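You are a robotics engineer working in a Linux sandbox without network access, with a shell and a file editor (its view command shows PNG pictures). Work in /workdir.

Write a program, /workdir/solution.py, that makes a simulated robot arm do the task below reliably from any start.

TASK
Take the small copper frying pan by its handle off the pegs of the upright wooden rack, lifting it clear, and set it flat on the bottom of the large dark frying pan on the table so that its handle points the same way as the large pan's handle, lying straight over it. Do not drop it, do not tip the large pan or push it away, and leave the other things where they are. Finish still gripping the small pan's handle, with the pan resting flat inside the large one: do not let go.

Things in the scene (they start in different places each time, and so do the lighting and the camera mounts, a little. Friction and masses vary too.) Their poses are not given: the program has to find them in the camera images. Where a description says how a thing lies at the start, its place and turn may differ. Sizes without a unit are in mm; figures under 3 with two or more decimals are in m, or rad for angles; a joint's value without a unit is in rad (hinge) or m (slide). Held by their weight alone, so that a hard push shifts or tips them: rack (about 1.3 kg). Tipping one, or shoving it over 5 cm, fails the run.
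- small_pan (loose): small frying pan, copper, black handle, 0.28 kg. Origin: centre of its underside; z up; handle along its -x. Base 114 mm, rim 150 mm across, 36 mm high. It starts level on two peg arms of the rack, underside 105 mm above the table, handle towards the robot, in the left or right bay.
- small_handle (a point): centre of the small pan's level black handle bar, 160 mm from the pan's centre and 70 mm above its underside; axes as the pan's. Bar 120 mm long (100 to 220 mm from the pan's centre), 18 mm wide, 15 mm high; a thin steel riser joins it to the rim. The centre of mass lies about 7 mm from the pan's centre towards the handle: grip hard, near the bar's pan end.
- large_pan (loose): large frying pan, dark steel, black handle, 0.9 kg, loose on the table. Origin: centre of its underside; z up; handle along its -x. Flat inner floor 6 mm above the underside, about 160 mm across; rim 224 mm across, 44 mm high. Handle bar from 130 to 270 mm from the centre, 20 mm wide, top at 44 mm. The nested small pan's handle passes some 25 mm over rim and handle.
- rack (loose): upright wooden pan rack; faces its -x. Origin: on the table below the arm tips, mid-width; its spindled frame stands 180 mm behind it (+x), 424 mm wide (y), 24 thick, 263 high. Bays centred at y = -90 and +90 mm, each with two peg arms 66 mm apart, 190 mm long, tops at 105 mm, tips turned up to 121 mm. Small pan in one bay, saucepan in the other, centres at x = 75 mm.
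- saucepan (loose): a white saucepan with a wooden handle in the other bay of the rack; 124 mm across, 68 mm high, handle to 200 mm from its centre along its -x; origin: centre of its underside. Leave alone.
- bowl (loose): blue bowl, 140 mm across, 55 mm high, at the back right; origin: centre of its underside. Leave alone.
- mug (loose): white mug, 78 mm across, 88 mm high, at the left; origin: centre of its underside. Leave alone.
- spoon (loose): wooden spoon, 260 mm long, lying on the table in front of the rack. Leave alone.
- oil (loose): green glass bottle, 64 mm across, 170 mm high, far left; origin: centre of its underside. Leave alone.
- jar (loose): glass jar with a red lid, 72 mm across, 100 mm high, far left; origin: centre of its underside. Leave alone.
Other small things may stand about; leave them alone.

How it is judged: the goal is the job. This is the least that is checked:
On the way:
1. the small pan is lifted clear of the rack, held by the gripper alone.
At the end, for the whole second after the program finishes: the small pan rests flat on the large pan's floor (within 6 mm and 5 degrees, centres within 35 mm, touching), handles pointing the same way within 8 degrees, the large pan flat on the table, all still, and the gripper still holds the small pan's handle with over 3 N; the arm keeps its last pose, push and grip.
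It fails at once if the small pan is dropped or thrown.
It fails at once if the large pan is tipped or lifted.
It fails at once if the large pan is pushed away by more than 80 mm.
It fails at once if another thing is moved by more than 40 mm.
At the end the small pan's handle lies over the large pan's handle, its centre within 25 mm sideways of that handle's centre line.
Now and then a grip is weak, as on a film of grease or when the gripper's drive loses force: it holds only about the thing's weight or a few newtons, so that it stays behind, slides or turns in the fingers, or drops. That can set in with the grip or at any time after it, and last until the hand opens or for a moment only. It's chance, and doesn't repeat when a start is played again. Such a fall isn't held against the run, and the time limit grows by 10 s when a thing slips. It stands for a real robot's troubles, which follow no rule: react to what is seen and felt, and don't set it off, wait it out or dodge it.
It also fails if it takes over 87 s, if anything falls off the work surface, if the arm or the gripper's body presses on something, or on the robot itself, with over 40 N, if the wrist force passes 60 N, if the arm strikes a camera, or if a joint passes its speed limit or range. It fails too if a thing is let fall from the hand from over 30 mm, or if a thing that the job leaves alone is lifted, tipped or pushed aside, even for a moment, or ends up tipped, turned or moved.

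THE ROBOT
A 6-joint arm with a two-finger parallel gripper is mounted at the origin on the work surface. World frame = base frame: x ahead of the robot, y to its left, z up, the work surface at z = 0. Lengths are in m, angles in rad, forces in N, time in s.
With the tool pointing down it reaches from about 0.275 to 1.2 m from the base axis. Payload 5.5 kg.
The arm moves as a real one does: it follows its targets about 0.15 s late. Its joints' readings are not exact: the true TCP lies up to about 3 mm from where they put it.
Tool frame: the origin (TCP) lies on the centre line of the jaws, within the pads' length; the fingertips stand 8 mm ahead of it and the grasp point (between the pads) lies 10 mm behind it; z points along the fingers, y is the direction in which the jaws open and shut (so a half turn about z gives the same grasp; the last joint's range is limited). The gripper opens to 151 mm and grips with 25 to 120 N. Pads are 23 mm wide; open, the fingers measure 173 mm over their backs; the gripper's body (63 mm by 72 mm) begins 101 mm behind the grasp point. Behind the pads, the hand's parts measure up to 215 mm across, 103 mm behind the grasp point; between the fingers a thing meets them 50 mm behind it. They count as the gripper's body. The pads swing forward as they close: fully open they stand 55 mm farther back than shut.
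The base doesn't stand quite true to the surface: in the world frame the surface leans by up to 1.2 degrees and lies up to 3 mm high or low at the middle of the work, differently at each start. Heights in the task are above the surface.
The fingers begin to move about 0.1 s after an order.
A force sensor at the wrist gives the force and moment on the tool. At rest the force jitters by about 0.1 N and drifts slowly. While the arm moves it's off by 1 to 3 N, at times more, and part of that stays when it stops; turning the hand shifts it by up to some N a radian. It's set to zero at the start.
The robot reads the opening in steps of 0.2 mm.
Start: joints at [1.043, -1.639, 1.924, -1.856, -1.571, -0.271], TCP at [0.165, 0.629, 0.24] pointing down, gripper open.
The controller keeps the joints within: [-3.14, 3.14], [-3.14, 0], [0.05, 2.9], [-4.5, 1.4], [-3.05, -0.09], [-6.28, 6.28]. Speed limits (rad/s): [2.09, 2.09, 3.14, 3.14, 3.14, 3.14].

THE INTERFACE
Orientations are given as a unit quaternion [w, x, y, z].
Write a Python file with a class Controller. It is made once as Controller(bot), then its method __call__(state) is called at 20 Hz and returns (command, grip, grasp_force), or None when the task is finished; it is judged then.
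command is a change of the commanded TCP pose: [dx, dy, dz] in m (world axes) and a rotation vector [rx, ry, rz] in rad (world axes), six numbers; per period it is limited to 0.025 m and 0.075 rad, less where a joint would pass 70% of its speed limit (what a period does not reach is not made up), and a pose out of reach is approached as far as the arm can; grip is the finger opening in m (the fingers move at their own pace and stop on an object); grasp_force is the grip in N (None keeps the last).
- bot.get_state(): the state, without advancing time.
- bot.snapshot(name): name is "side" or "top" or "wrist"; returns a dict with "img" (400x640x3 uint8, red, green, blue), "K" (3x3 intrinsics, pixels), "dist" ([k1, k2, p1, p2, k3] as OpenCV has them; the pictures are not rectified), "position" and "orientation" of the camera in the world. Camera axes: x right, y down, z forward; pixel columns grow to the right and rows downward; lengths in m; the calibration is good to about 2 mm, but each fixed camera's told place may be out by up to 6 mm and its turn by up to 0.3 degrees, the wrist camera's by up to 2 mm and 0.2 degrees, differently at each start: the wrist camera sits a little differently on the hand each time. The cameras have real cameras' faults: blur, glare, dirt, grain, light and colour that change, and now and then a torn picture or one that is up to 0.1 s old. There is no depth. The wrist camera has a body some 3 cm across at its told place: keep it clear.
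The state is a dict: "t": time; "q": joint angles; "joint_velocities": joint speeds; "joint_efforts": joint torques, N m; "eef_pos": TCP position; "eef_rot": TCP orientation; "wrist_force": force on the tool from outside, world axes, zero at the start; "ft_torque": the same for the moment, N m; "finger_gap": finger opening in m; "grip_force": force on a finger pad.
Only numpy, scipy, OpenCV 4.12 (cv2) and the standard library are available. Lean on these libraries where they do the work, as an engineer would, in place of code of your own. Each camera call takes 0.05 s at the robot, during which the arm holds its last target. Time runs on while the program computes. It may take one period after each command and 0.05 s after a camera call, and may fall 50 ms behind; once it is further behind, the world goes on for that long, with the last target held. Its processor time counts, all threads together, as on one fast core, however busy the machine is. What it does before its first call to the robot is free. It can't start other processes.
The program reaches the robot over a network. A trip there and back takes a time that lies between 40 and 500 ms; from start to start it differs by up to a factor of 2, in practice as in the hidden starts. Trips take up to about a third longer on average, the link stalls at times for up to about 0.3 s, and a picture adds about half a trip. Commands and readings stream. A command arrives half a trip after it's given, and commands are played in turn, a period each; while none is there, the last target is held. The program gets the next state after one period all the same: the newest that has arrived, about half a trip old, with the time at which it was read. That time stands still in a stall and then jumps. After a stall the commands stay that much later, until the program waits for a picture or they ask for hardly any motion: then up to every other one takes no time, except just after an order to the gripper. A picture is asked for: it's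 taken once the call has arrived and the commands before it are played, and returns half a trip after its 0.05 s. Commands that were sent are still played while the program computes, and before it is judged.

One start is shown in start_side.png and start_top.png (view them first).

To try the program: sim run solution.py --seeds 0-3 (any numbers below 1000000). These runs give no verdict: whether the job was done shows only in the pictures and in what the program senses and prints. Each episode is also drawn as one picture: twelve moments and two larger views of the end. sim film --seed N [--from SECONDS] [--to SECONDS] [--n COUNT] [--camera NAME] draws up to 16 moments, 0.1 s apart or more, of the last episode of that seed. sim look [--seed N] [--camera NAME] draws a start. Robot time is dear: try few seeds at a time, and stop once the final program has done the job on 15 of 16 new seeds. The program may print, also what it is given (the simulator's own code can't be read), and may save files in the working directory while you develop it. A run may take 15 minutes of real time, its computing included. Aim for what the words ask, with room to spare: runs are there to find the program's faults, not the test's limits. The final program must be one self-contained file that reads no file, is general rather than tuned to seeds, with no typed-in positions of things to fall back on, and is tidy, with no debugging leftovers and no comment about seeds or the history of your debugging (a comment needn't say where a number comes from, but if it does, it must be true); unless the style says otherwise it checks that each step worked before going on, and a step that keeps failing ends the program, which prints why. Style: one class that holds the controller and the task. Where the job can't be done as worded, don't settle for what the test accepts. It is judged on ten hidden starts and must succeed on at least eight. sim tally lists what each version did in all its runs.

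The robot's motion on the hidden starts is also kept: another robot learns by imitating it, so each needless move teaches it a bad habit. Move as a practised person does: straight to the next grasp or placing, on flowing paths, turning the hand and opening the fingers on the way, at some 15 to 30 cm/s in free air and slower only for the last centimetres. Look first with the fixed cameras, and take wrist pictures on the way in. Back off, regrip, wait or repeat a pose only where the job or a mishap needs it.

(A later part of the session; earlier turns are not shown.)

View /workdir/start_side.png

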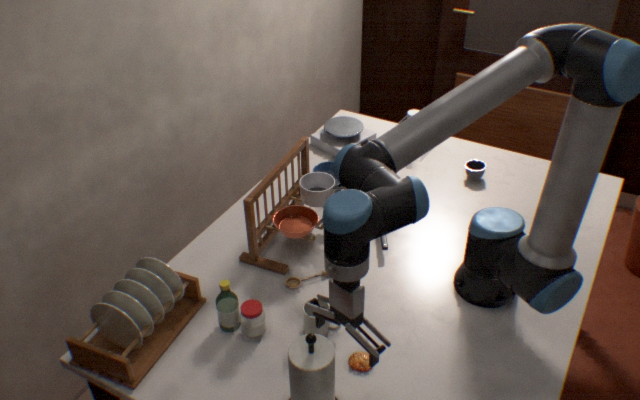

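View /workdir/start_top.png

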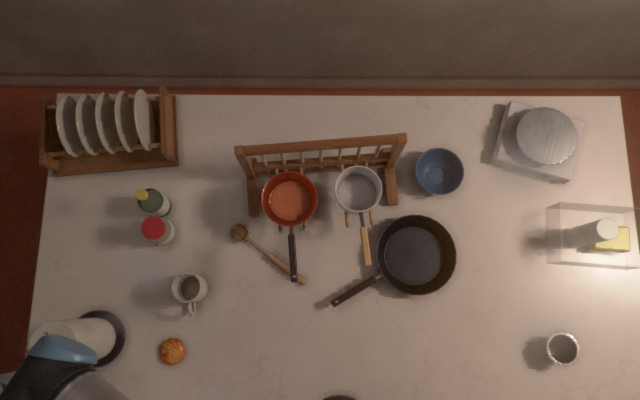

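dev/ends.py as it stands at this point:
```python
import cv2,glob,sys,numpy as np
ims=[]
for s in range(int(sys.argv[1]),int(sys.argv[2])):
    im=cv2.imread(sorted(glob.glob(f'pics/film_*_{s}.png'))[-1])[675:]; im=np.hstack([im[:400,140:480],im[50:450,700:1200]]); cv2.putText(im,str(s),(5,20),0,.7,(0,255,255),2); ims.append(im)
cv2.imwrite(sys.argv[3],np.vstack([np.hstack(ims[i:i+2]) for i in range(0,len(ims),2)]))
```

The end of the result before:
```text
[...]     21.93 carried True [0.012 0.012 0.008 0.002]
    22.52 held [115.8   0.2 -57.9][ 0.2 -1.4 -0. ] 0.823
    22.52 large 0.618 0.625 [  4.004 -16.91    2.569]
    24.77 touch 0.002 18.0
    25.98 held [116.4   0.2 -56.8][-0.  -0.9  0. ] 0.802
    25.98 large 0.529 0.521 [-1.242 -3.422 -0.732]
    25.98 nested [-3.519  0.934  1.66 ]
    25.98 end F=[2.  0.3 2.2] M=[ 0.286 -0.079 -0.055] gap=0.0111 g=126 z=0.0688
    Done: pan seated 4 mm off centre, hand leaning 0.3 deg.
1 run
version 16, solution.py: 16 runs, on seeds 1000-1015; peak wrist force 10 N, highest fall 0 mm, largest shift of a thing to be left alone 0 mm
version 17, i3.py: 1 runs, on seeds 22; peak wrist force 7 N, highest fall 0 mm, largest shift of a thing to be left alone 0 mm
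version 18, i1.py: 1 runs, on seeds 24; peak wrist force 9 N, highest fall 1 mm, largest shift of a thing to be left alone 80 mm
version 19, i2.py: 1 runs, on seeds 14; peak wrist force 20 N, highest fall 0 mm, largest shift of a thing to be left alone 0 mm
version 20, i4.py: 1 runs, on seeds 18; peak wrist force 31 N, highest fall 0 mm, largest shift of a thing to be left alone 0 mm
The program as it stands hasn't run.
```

```bash
cd /workdir; mv i?.py o? dev/; awk 'length>110' solution.py; grep -c "note" solution.py; sim run solution.py --seeds 2000-2015 | grep -v -E 'drawn|printed'; python3 dev/ends.py 2000 2008 pics/e1.png; python3 dev/ends.py 2008 2016 pics/e2.png; cp $(ls -t pics/film_*_18.png | head -1) pics/z.png; sim tally | tail -1
```

View /workdir/pics/z.png

View /workdir/pics/e1.png

View /workdir/pics/e2.png

```text
0
seed 2000: ran (13.67 s, 0.16 s of it while the program computed)
  peaks (forces smoothed over 0.04 s; joint_speed as a share of its limit): {'wrist_N': 6.09, 'joint_speed': 0.55}
    Done: pan seated 1 mm off centre, hand leaning 0.6 deg.
seed 2001: ran (15.04 s, 0.11 s of it while the program computed)
  peaks (forces smoothed over 0.04 s; joint_speed as a share of its limit): {'wrist_N': 5.51, 'joint_speed': 0.38}
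    Done: pan seated 0 mm off centre, hand leaning 0.6 deg.
seed 2002: ran (15.62 s, 0.2 s of it while the program computed)
  peaks (forces smoothed over 0.04 s; joint_speed as a share of its limit): {'wrist_N': 12.05, 'joint_speed': 0.36}
    Done: pan seated 1 mm off centre, hand leaning 0.3 deg.
seed 2003: ran (15.91 s, 0.17 s of it while the program computed)
  peaks (forces smoothed over 0.04 s; joint_speed as a share of its limit): {'wrist_N': 5.38, 'joint_speed': 0.5}
    Done: pan seated 3 mm off centre, hand leaning 0.9 deg.
seed 2004: ran (18.19 s, 0.29 s of it while the program computed)
  peaks (forces smoothed over 0.04 s; joint_speed as a share of its limit): {'wrist_N': 9.12, 'joint_speed': 0.33}
    Recovering: the pan did not come up with the hand.
    Done: pan seated 2 mm off centre, hand leaning 0.3 deg.
seed 2005: ran (20.65 s, 0.49 s of it while the program computed)
  peaks (forces smoothed over 0.04 s; joint_speed as a share of its limit): {'wrist_N': 9.89, 'joint_speed': 0.32}
    Recovering: the pan slipped in the fingers.
    Done: pan seated 0 mm off centre, hand leaning 0.5 deg.
seed 2006: ran (14.46 s, 0.15 s of it while the program computed)
  peaks (forces smoothed over 0.04 s; joint_speed as a share of its limit): {'wrist_N': 7.08, 'joint_speed': 0.56}
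    Done: pan seated 0 mm off centre, hand leaning 0.4 deg.
seed 2007: ran (15.76 s, 0.19 s of it while the program computed)
  peaks (forces smoothed over 0.04 s; joint_speed as a share of its limit): {'wrist_N': 9.67, 'joint_speed': 0.35}
    Done: pan seated 3 mm off centre, hand leaning 0.9 deg.
seed 2008: ran (13.31 s, 0.17 s of it while the program computed)
  peaks (forces smoothed over 0.04 s; joint_speed as a share of its limit): {'wrist_N': 5.17, 'joint_speed': 0.33}
    Done: pan seated 3 mm off centre, hand leaning 0.3 deg.
seed 2009: ran (14.14 s, 0.26 s of it while the program computed)
  peaks (forces smoothed over 0.04 s; joint_speed as a share of its limit): {'wrist_N': 10.19, 'joint_speed': 0.37}
    Done: pan seated 1 mm off centre, hand leaning 0.1 deg.
seed 2010: ran (13.83 s, 0.16 s of it while the program computed)
  peaks (forces smoothed over 0.04 s; joint_speed as a share of its limit): {'wrist_N': 7.37, 'joint_speed': 0.39}
    Done: pan seated 3 mm off centre, hand leaning 0.4 deg.
seed 2011: ran (17.62 s, 0.18 s of it while the program computed)
  peaks (forces smoothed over 0.04 s; joint_speed as a share of its limit): {'wrist_N': 8.19, 'joint_speed': 0.42}
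    Done: pan seated 1 mm off centre, hand leaning 2.0 deg.
seed 2012: ran (14.42 s, 0.23 s of it while the program computed)
  peaks (forces smoothed over 0.04 s; joint_speed as a share of its limit): {'wrist_N': 5.84, 'joint_speed': 0.52}
    Done: pan seated 1 mm off centre, hand leaning 1.2 deg.
seed 2013: ran (14.18 s, 0.21 s of it while the program computed)
  peaks (forces smoothed over 0.04 s; joint_speed as a share of its limit): {'wrist_N': 9.28, 'joint_speed': 0.4}
    Done: pan seated 1 mm off centre, hand leaning 0.2 deg.
seed 2014: ran (14.69 s, 0.2 s of it while the program computed)
  peaks (forces smoothed over 0.04 s; joint_speed as a share of its limit): {'wrist_N': 5.11, 'joint_speed': 0.58}
    Done: pan seated 1 mm off centre, hand leaning 0.6 deg.
seed 2015: ran (15.01 s, 0.21 s of it while the program computed)
  peaks (forces smoothed over 0.04 s; joint_speed as a share of its limit): {'wrist_N': 8.72, 'joint_speed': 0.45}
    Done: pan seated 0 mm off centre, hand leaning 0.4 deg.
16 run
version 21, solution.py as it stands: 16 runs, on seeds 2000-2015; peak wrist force 12 N, highest fall 8 mm, largest shift of a thing to be left alone 0 mm
```

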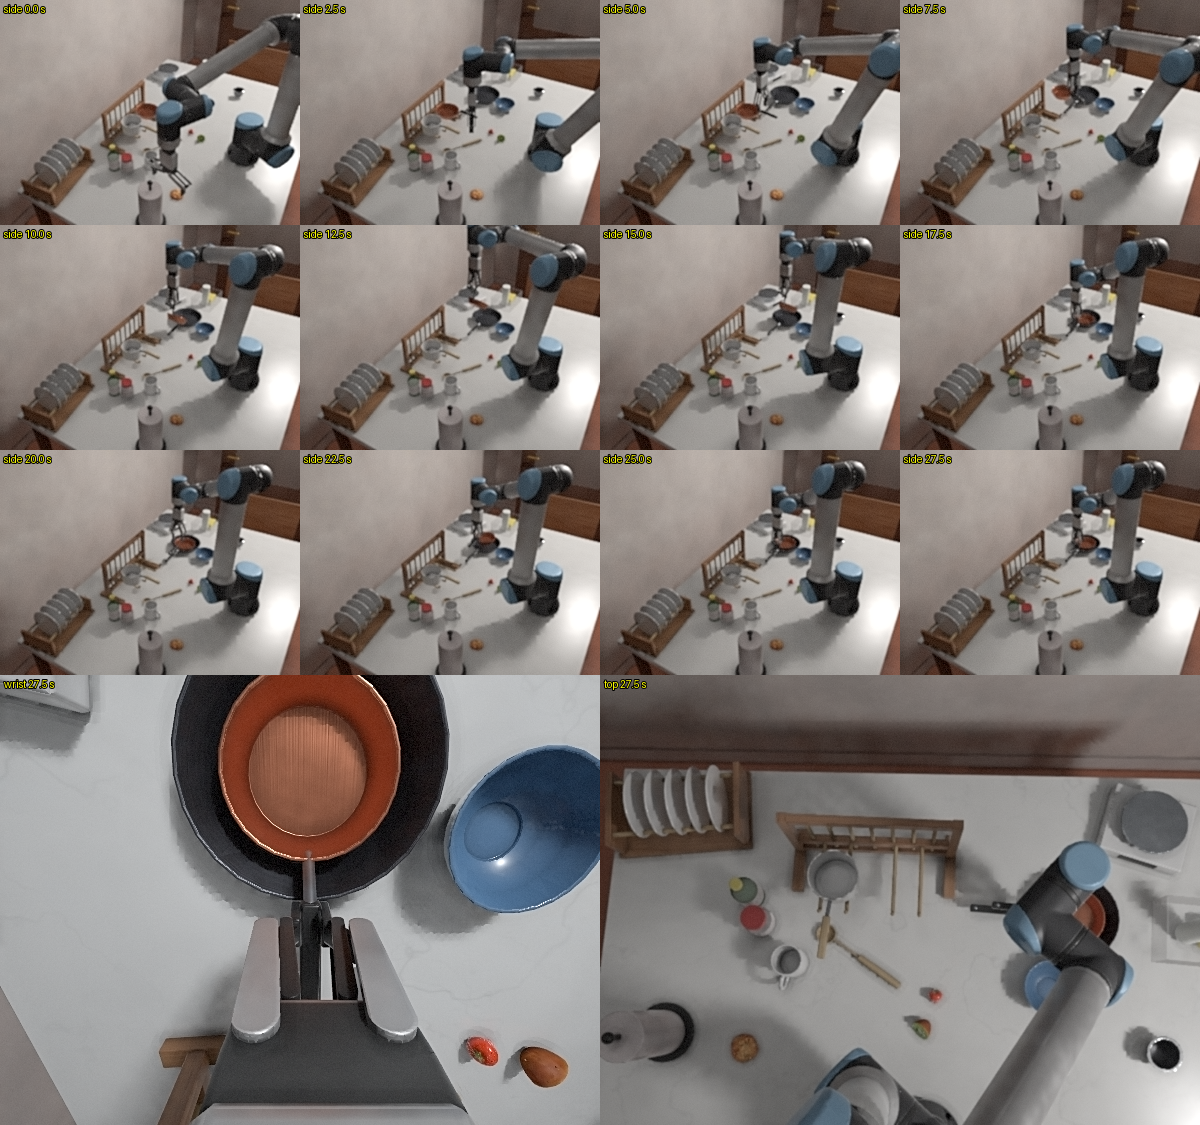

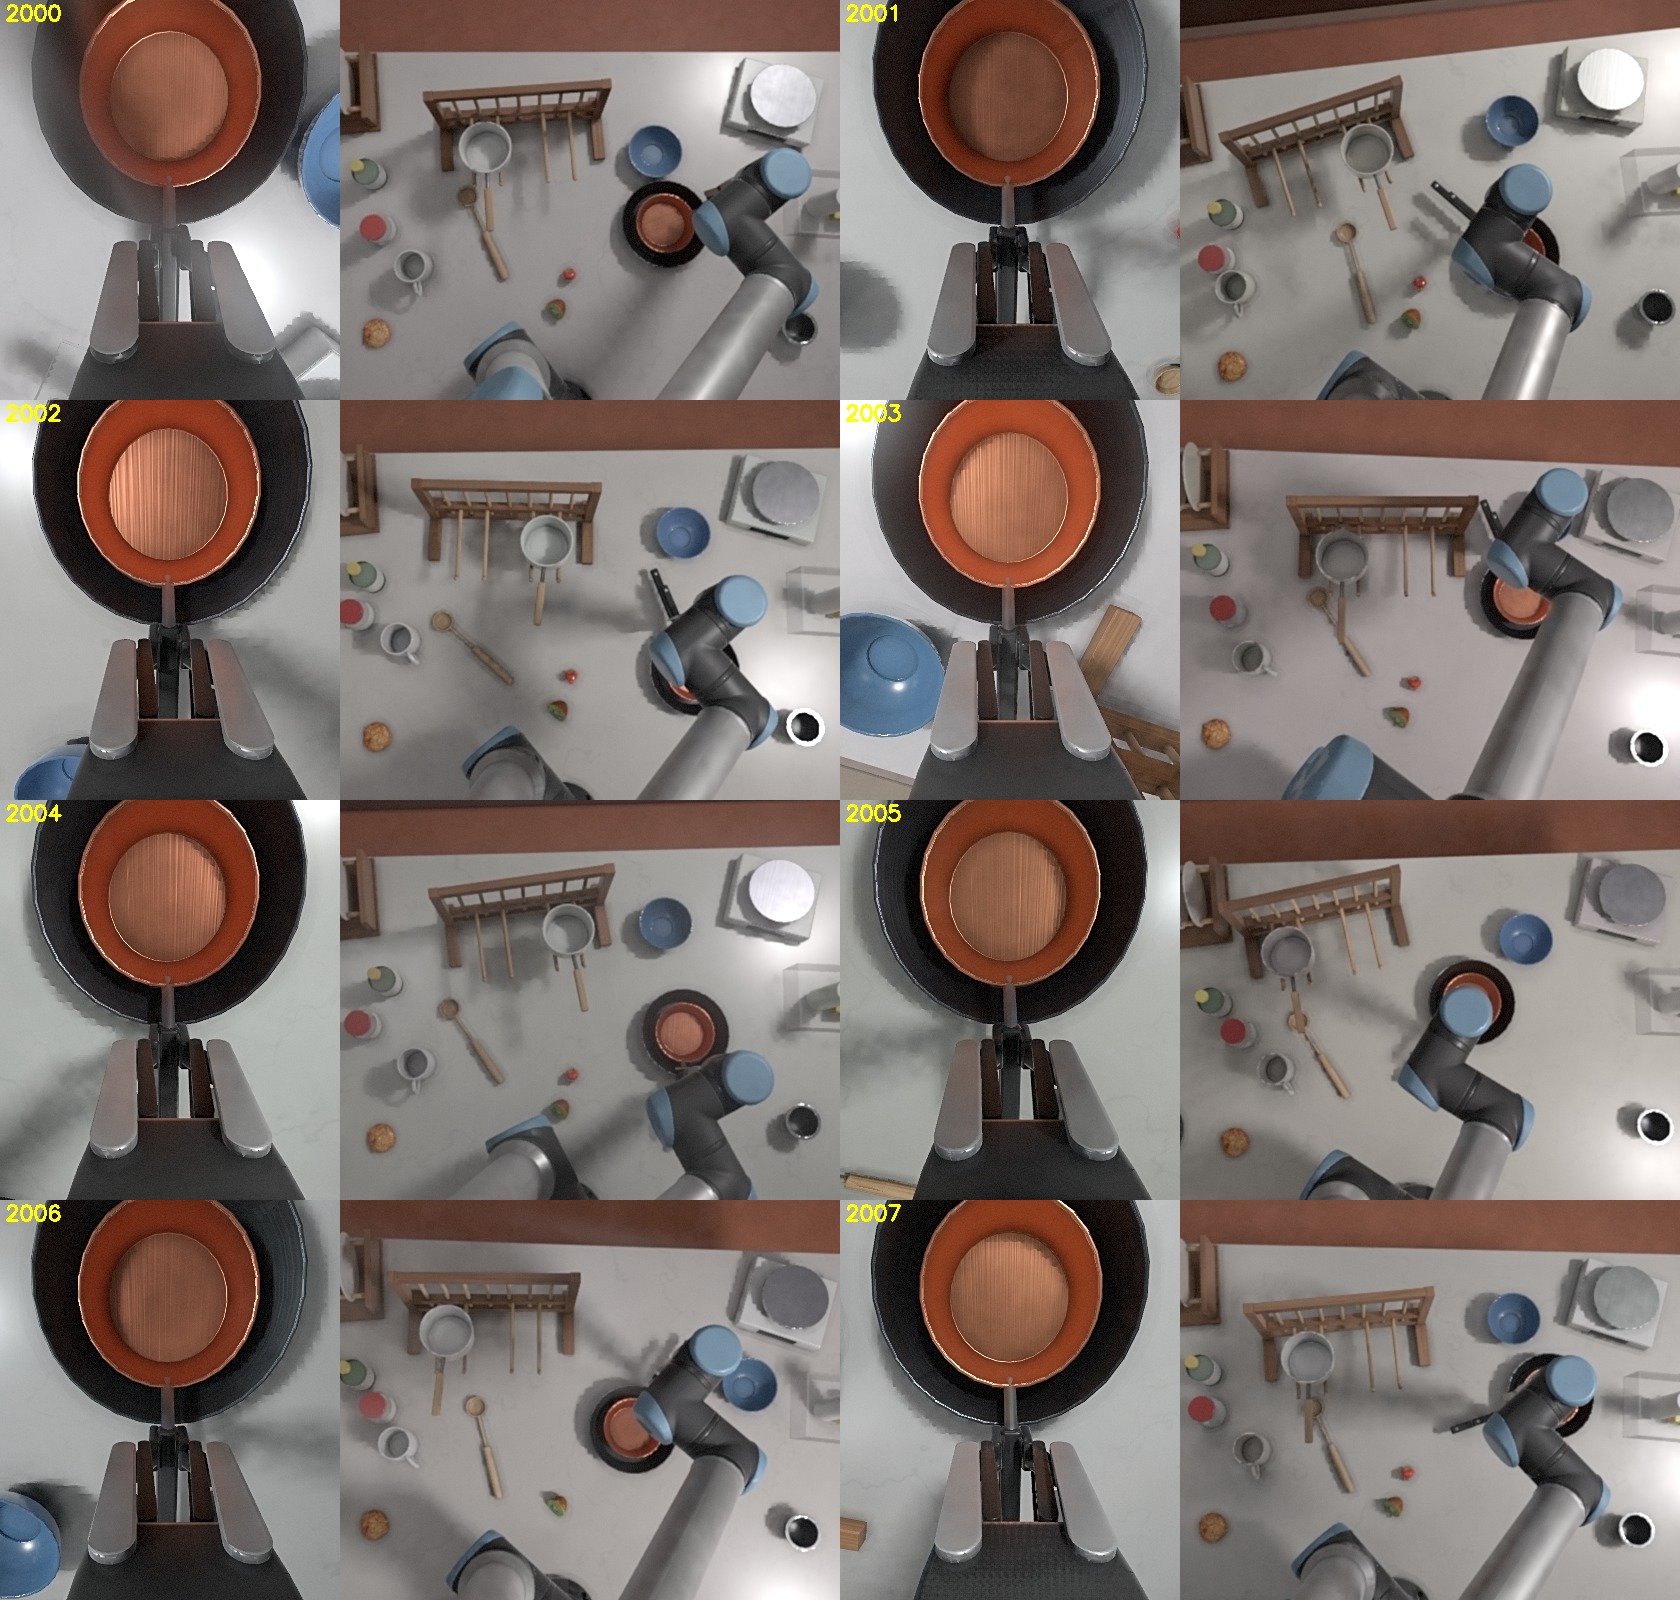

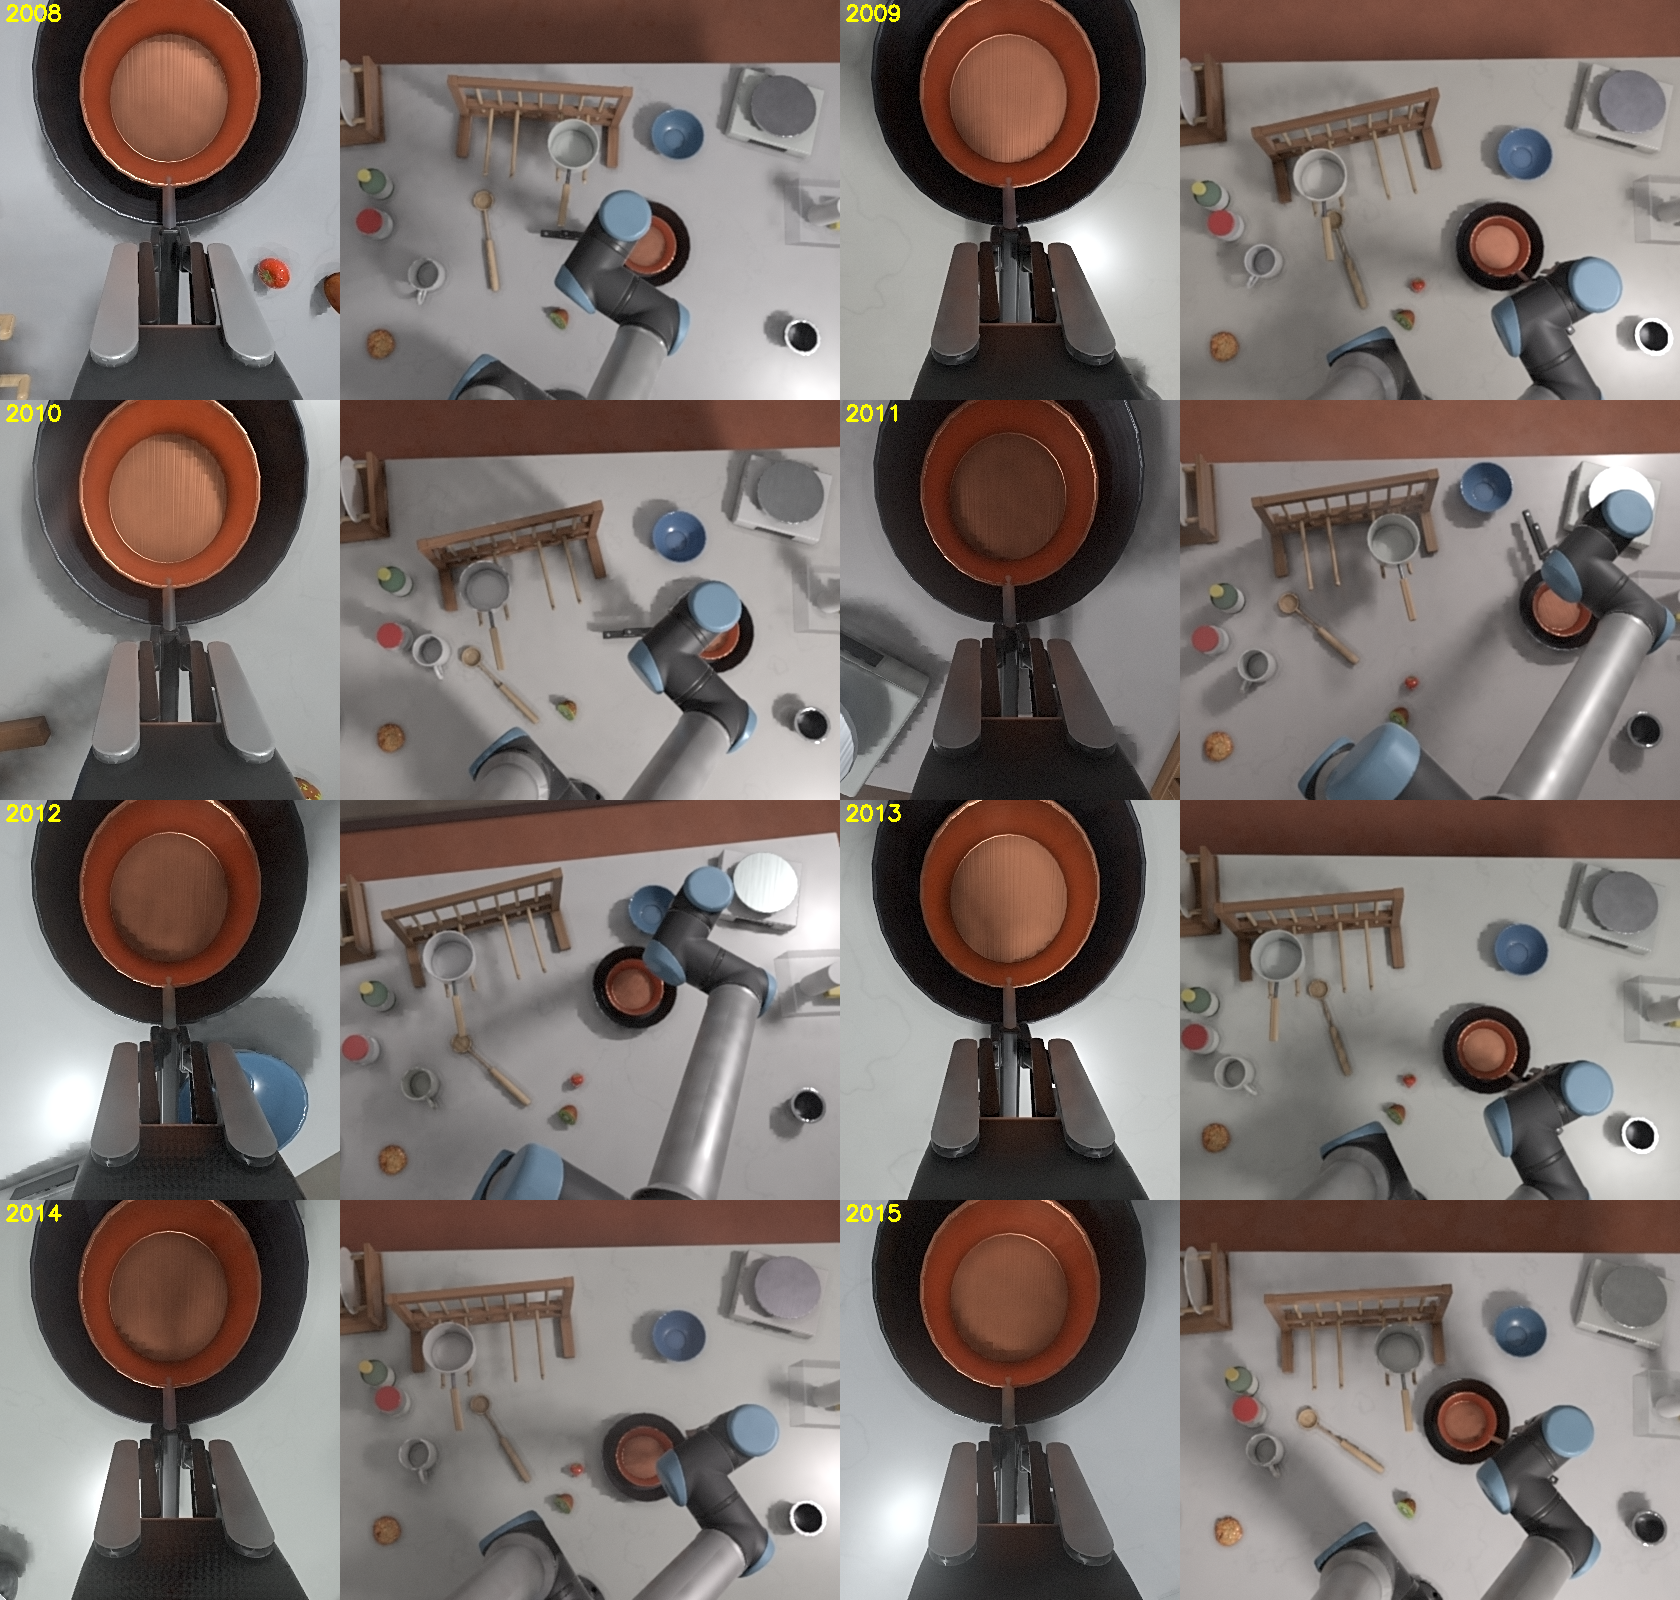

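```bash
cd /workdir; a=$(sim film --seed 2004 --from 5 --to 9.4 --n 12 --camera wrist | cut -d' ' -f2); b=$(sim film --seed 2005 --from 6 --to 12.6 --n 12 --camera wrist| cut -d' ' -f2); python3 -c "
import cv2,numpy as np;cv2.imwrite('pics/z.png',np.vstack([cv2.imread('$a'),cv2.imread('$b')]))"
```

View /workdir/pics/z.png

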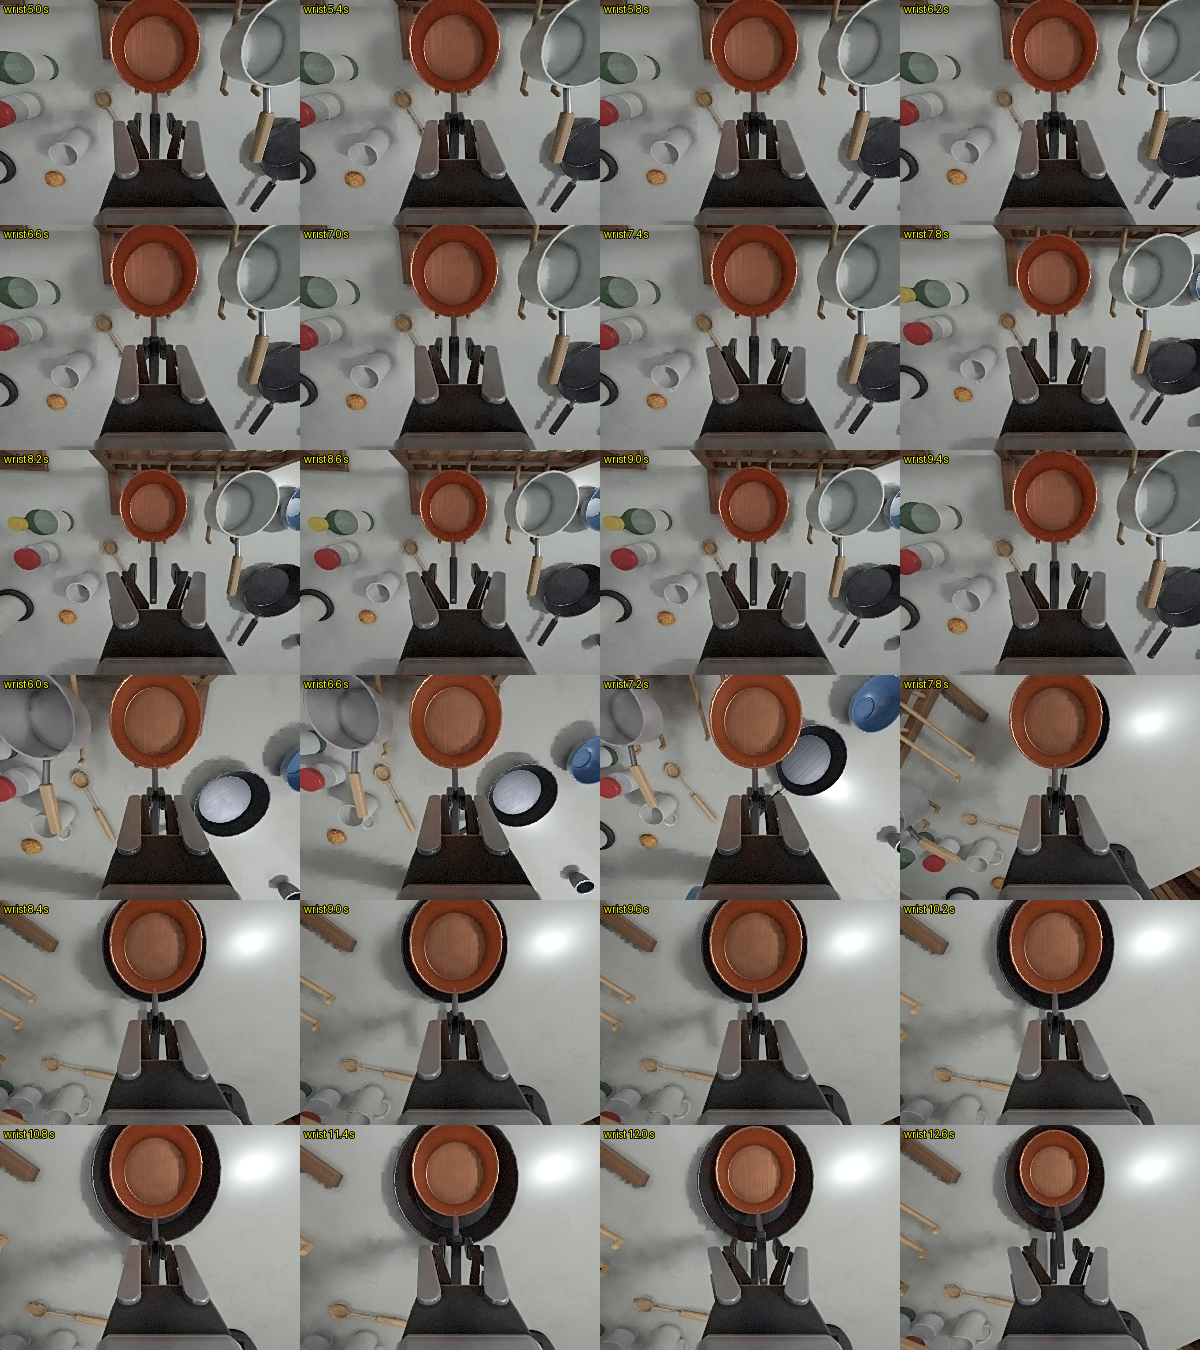

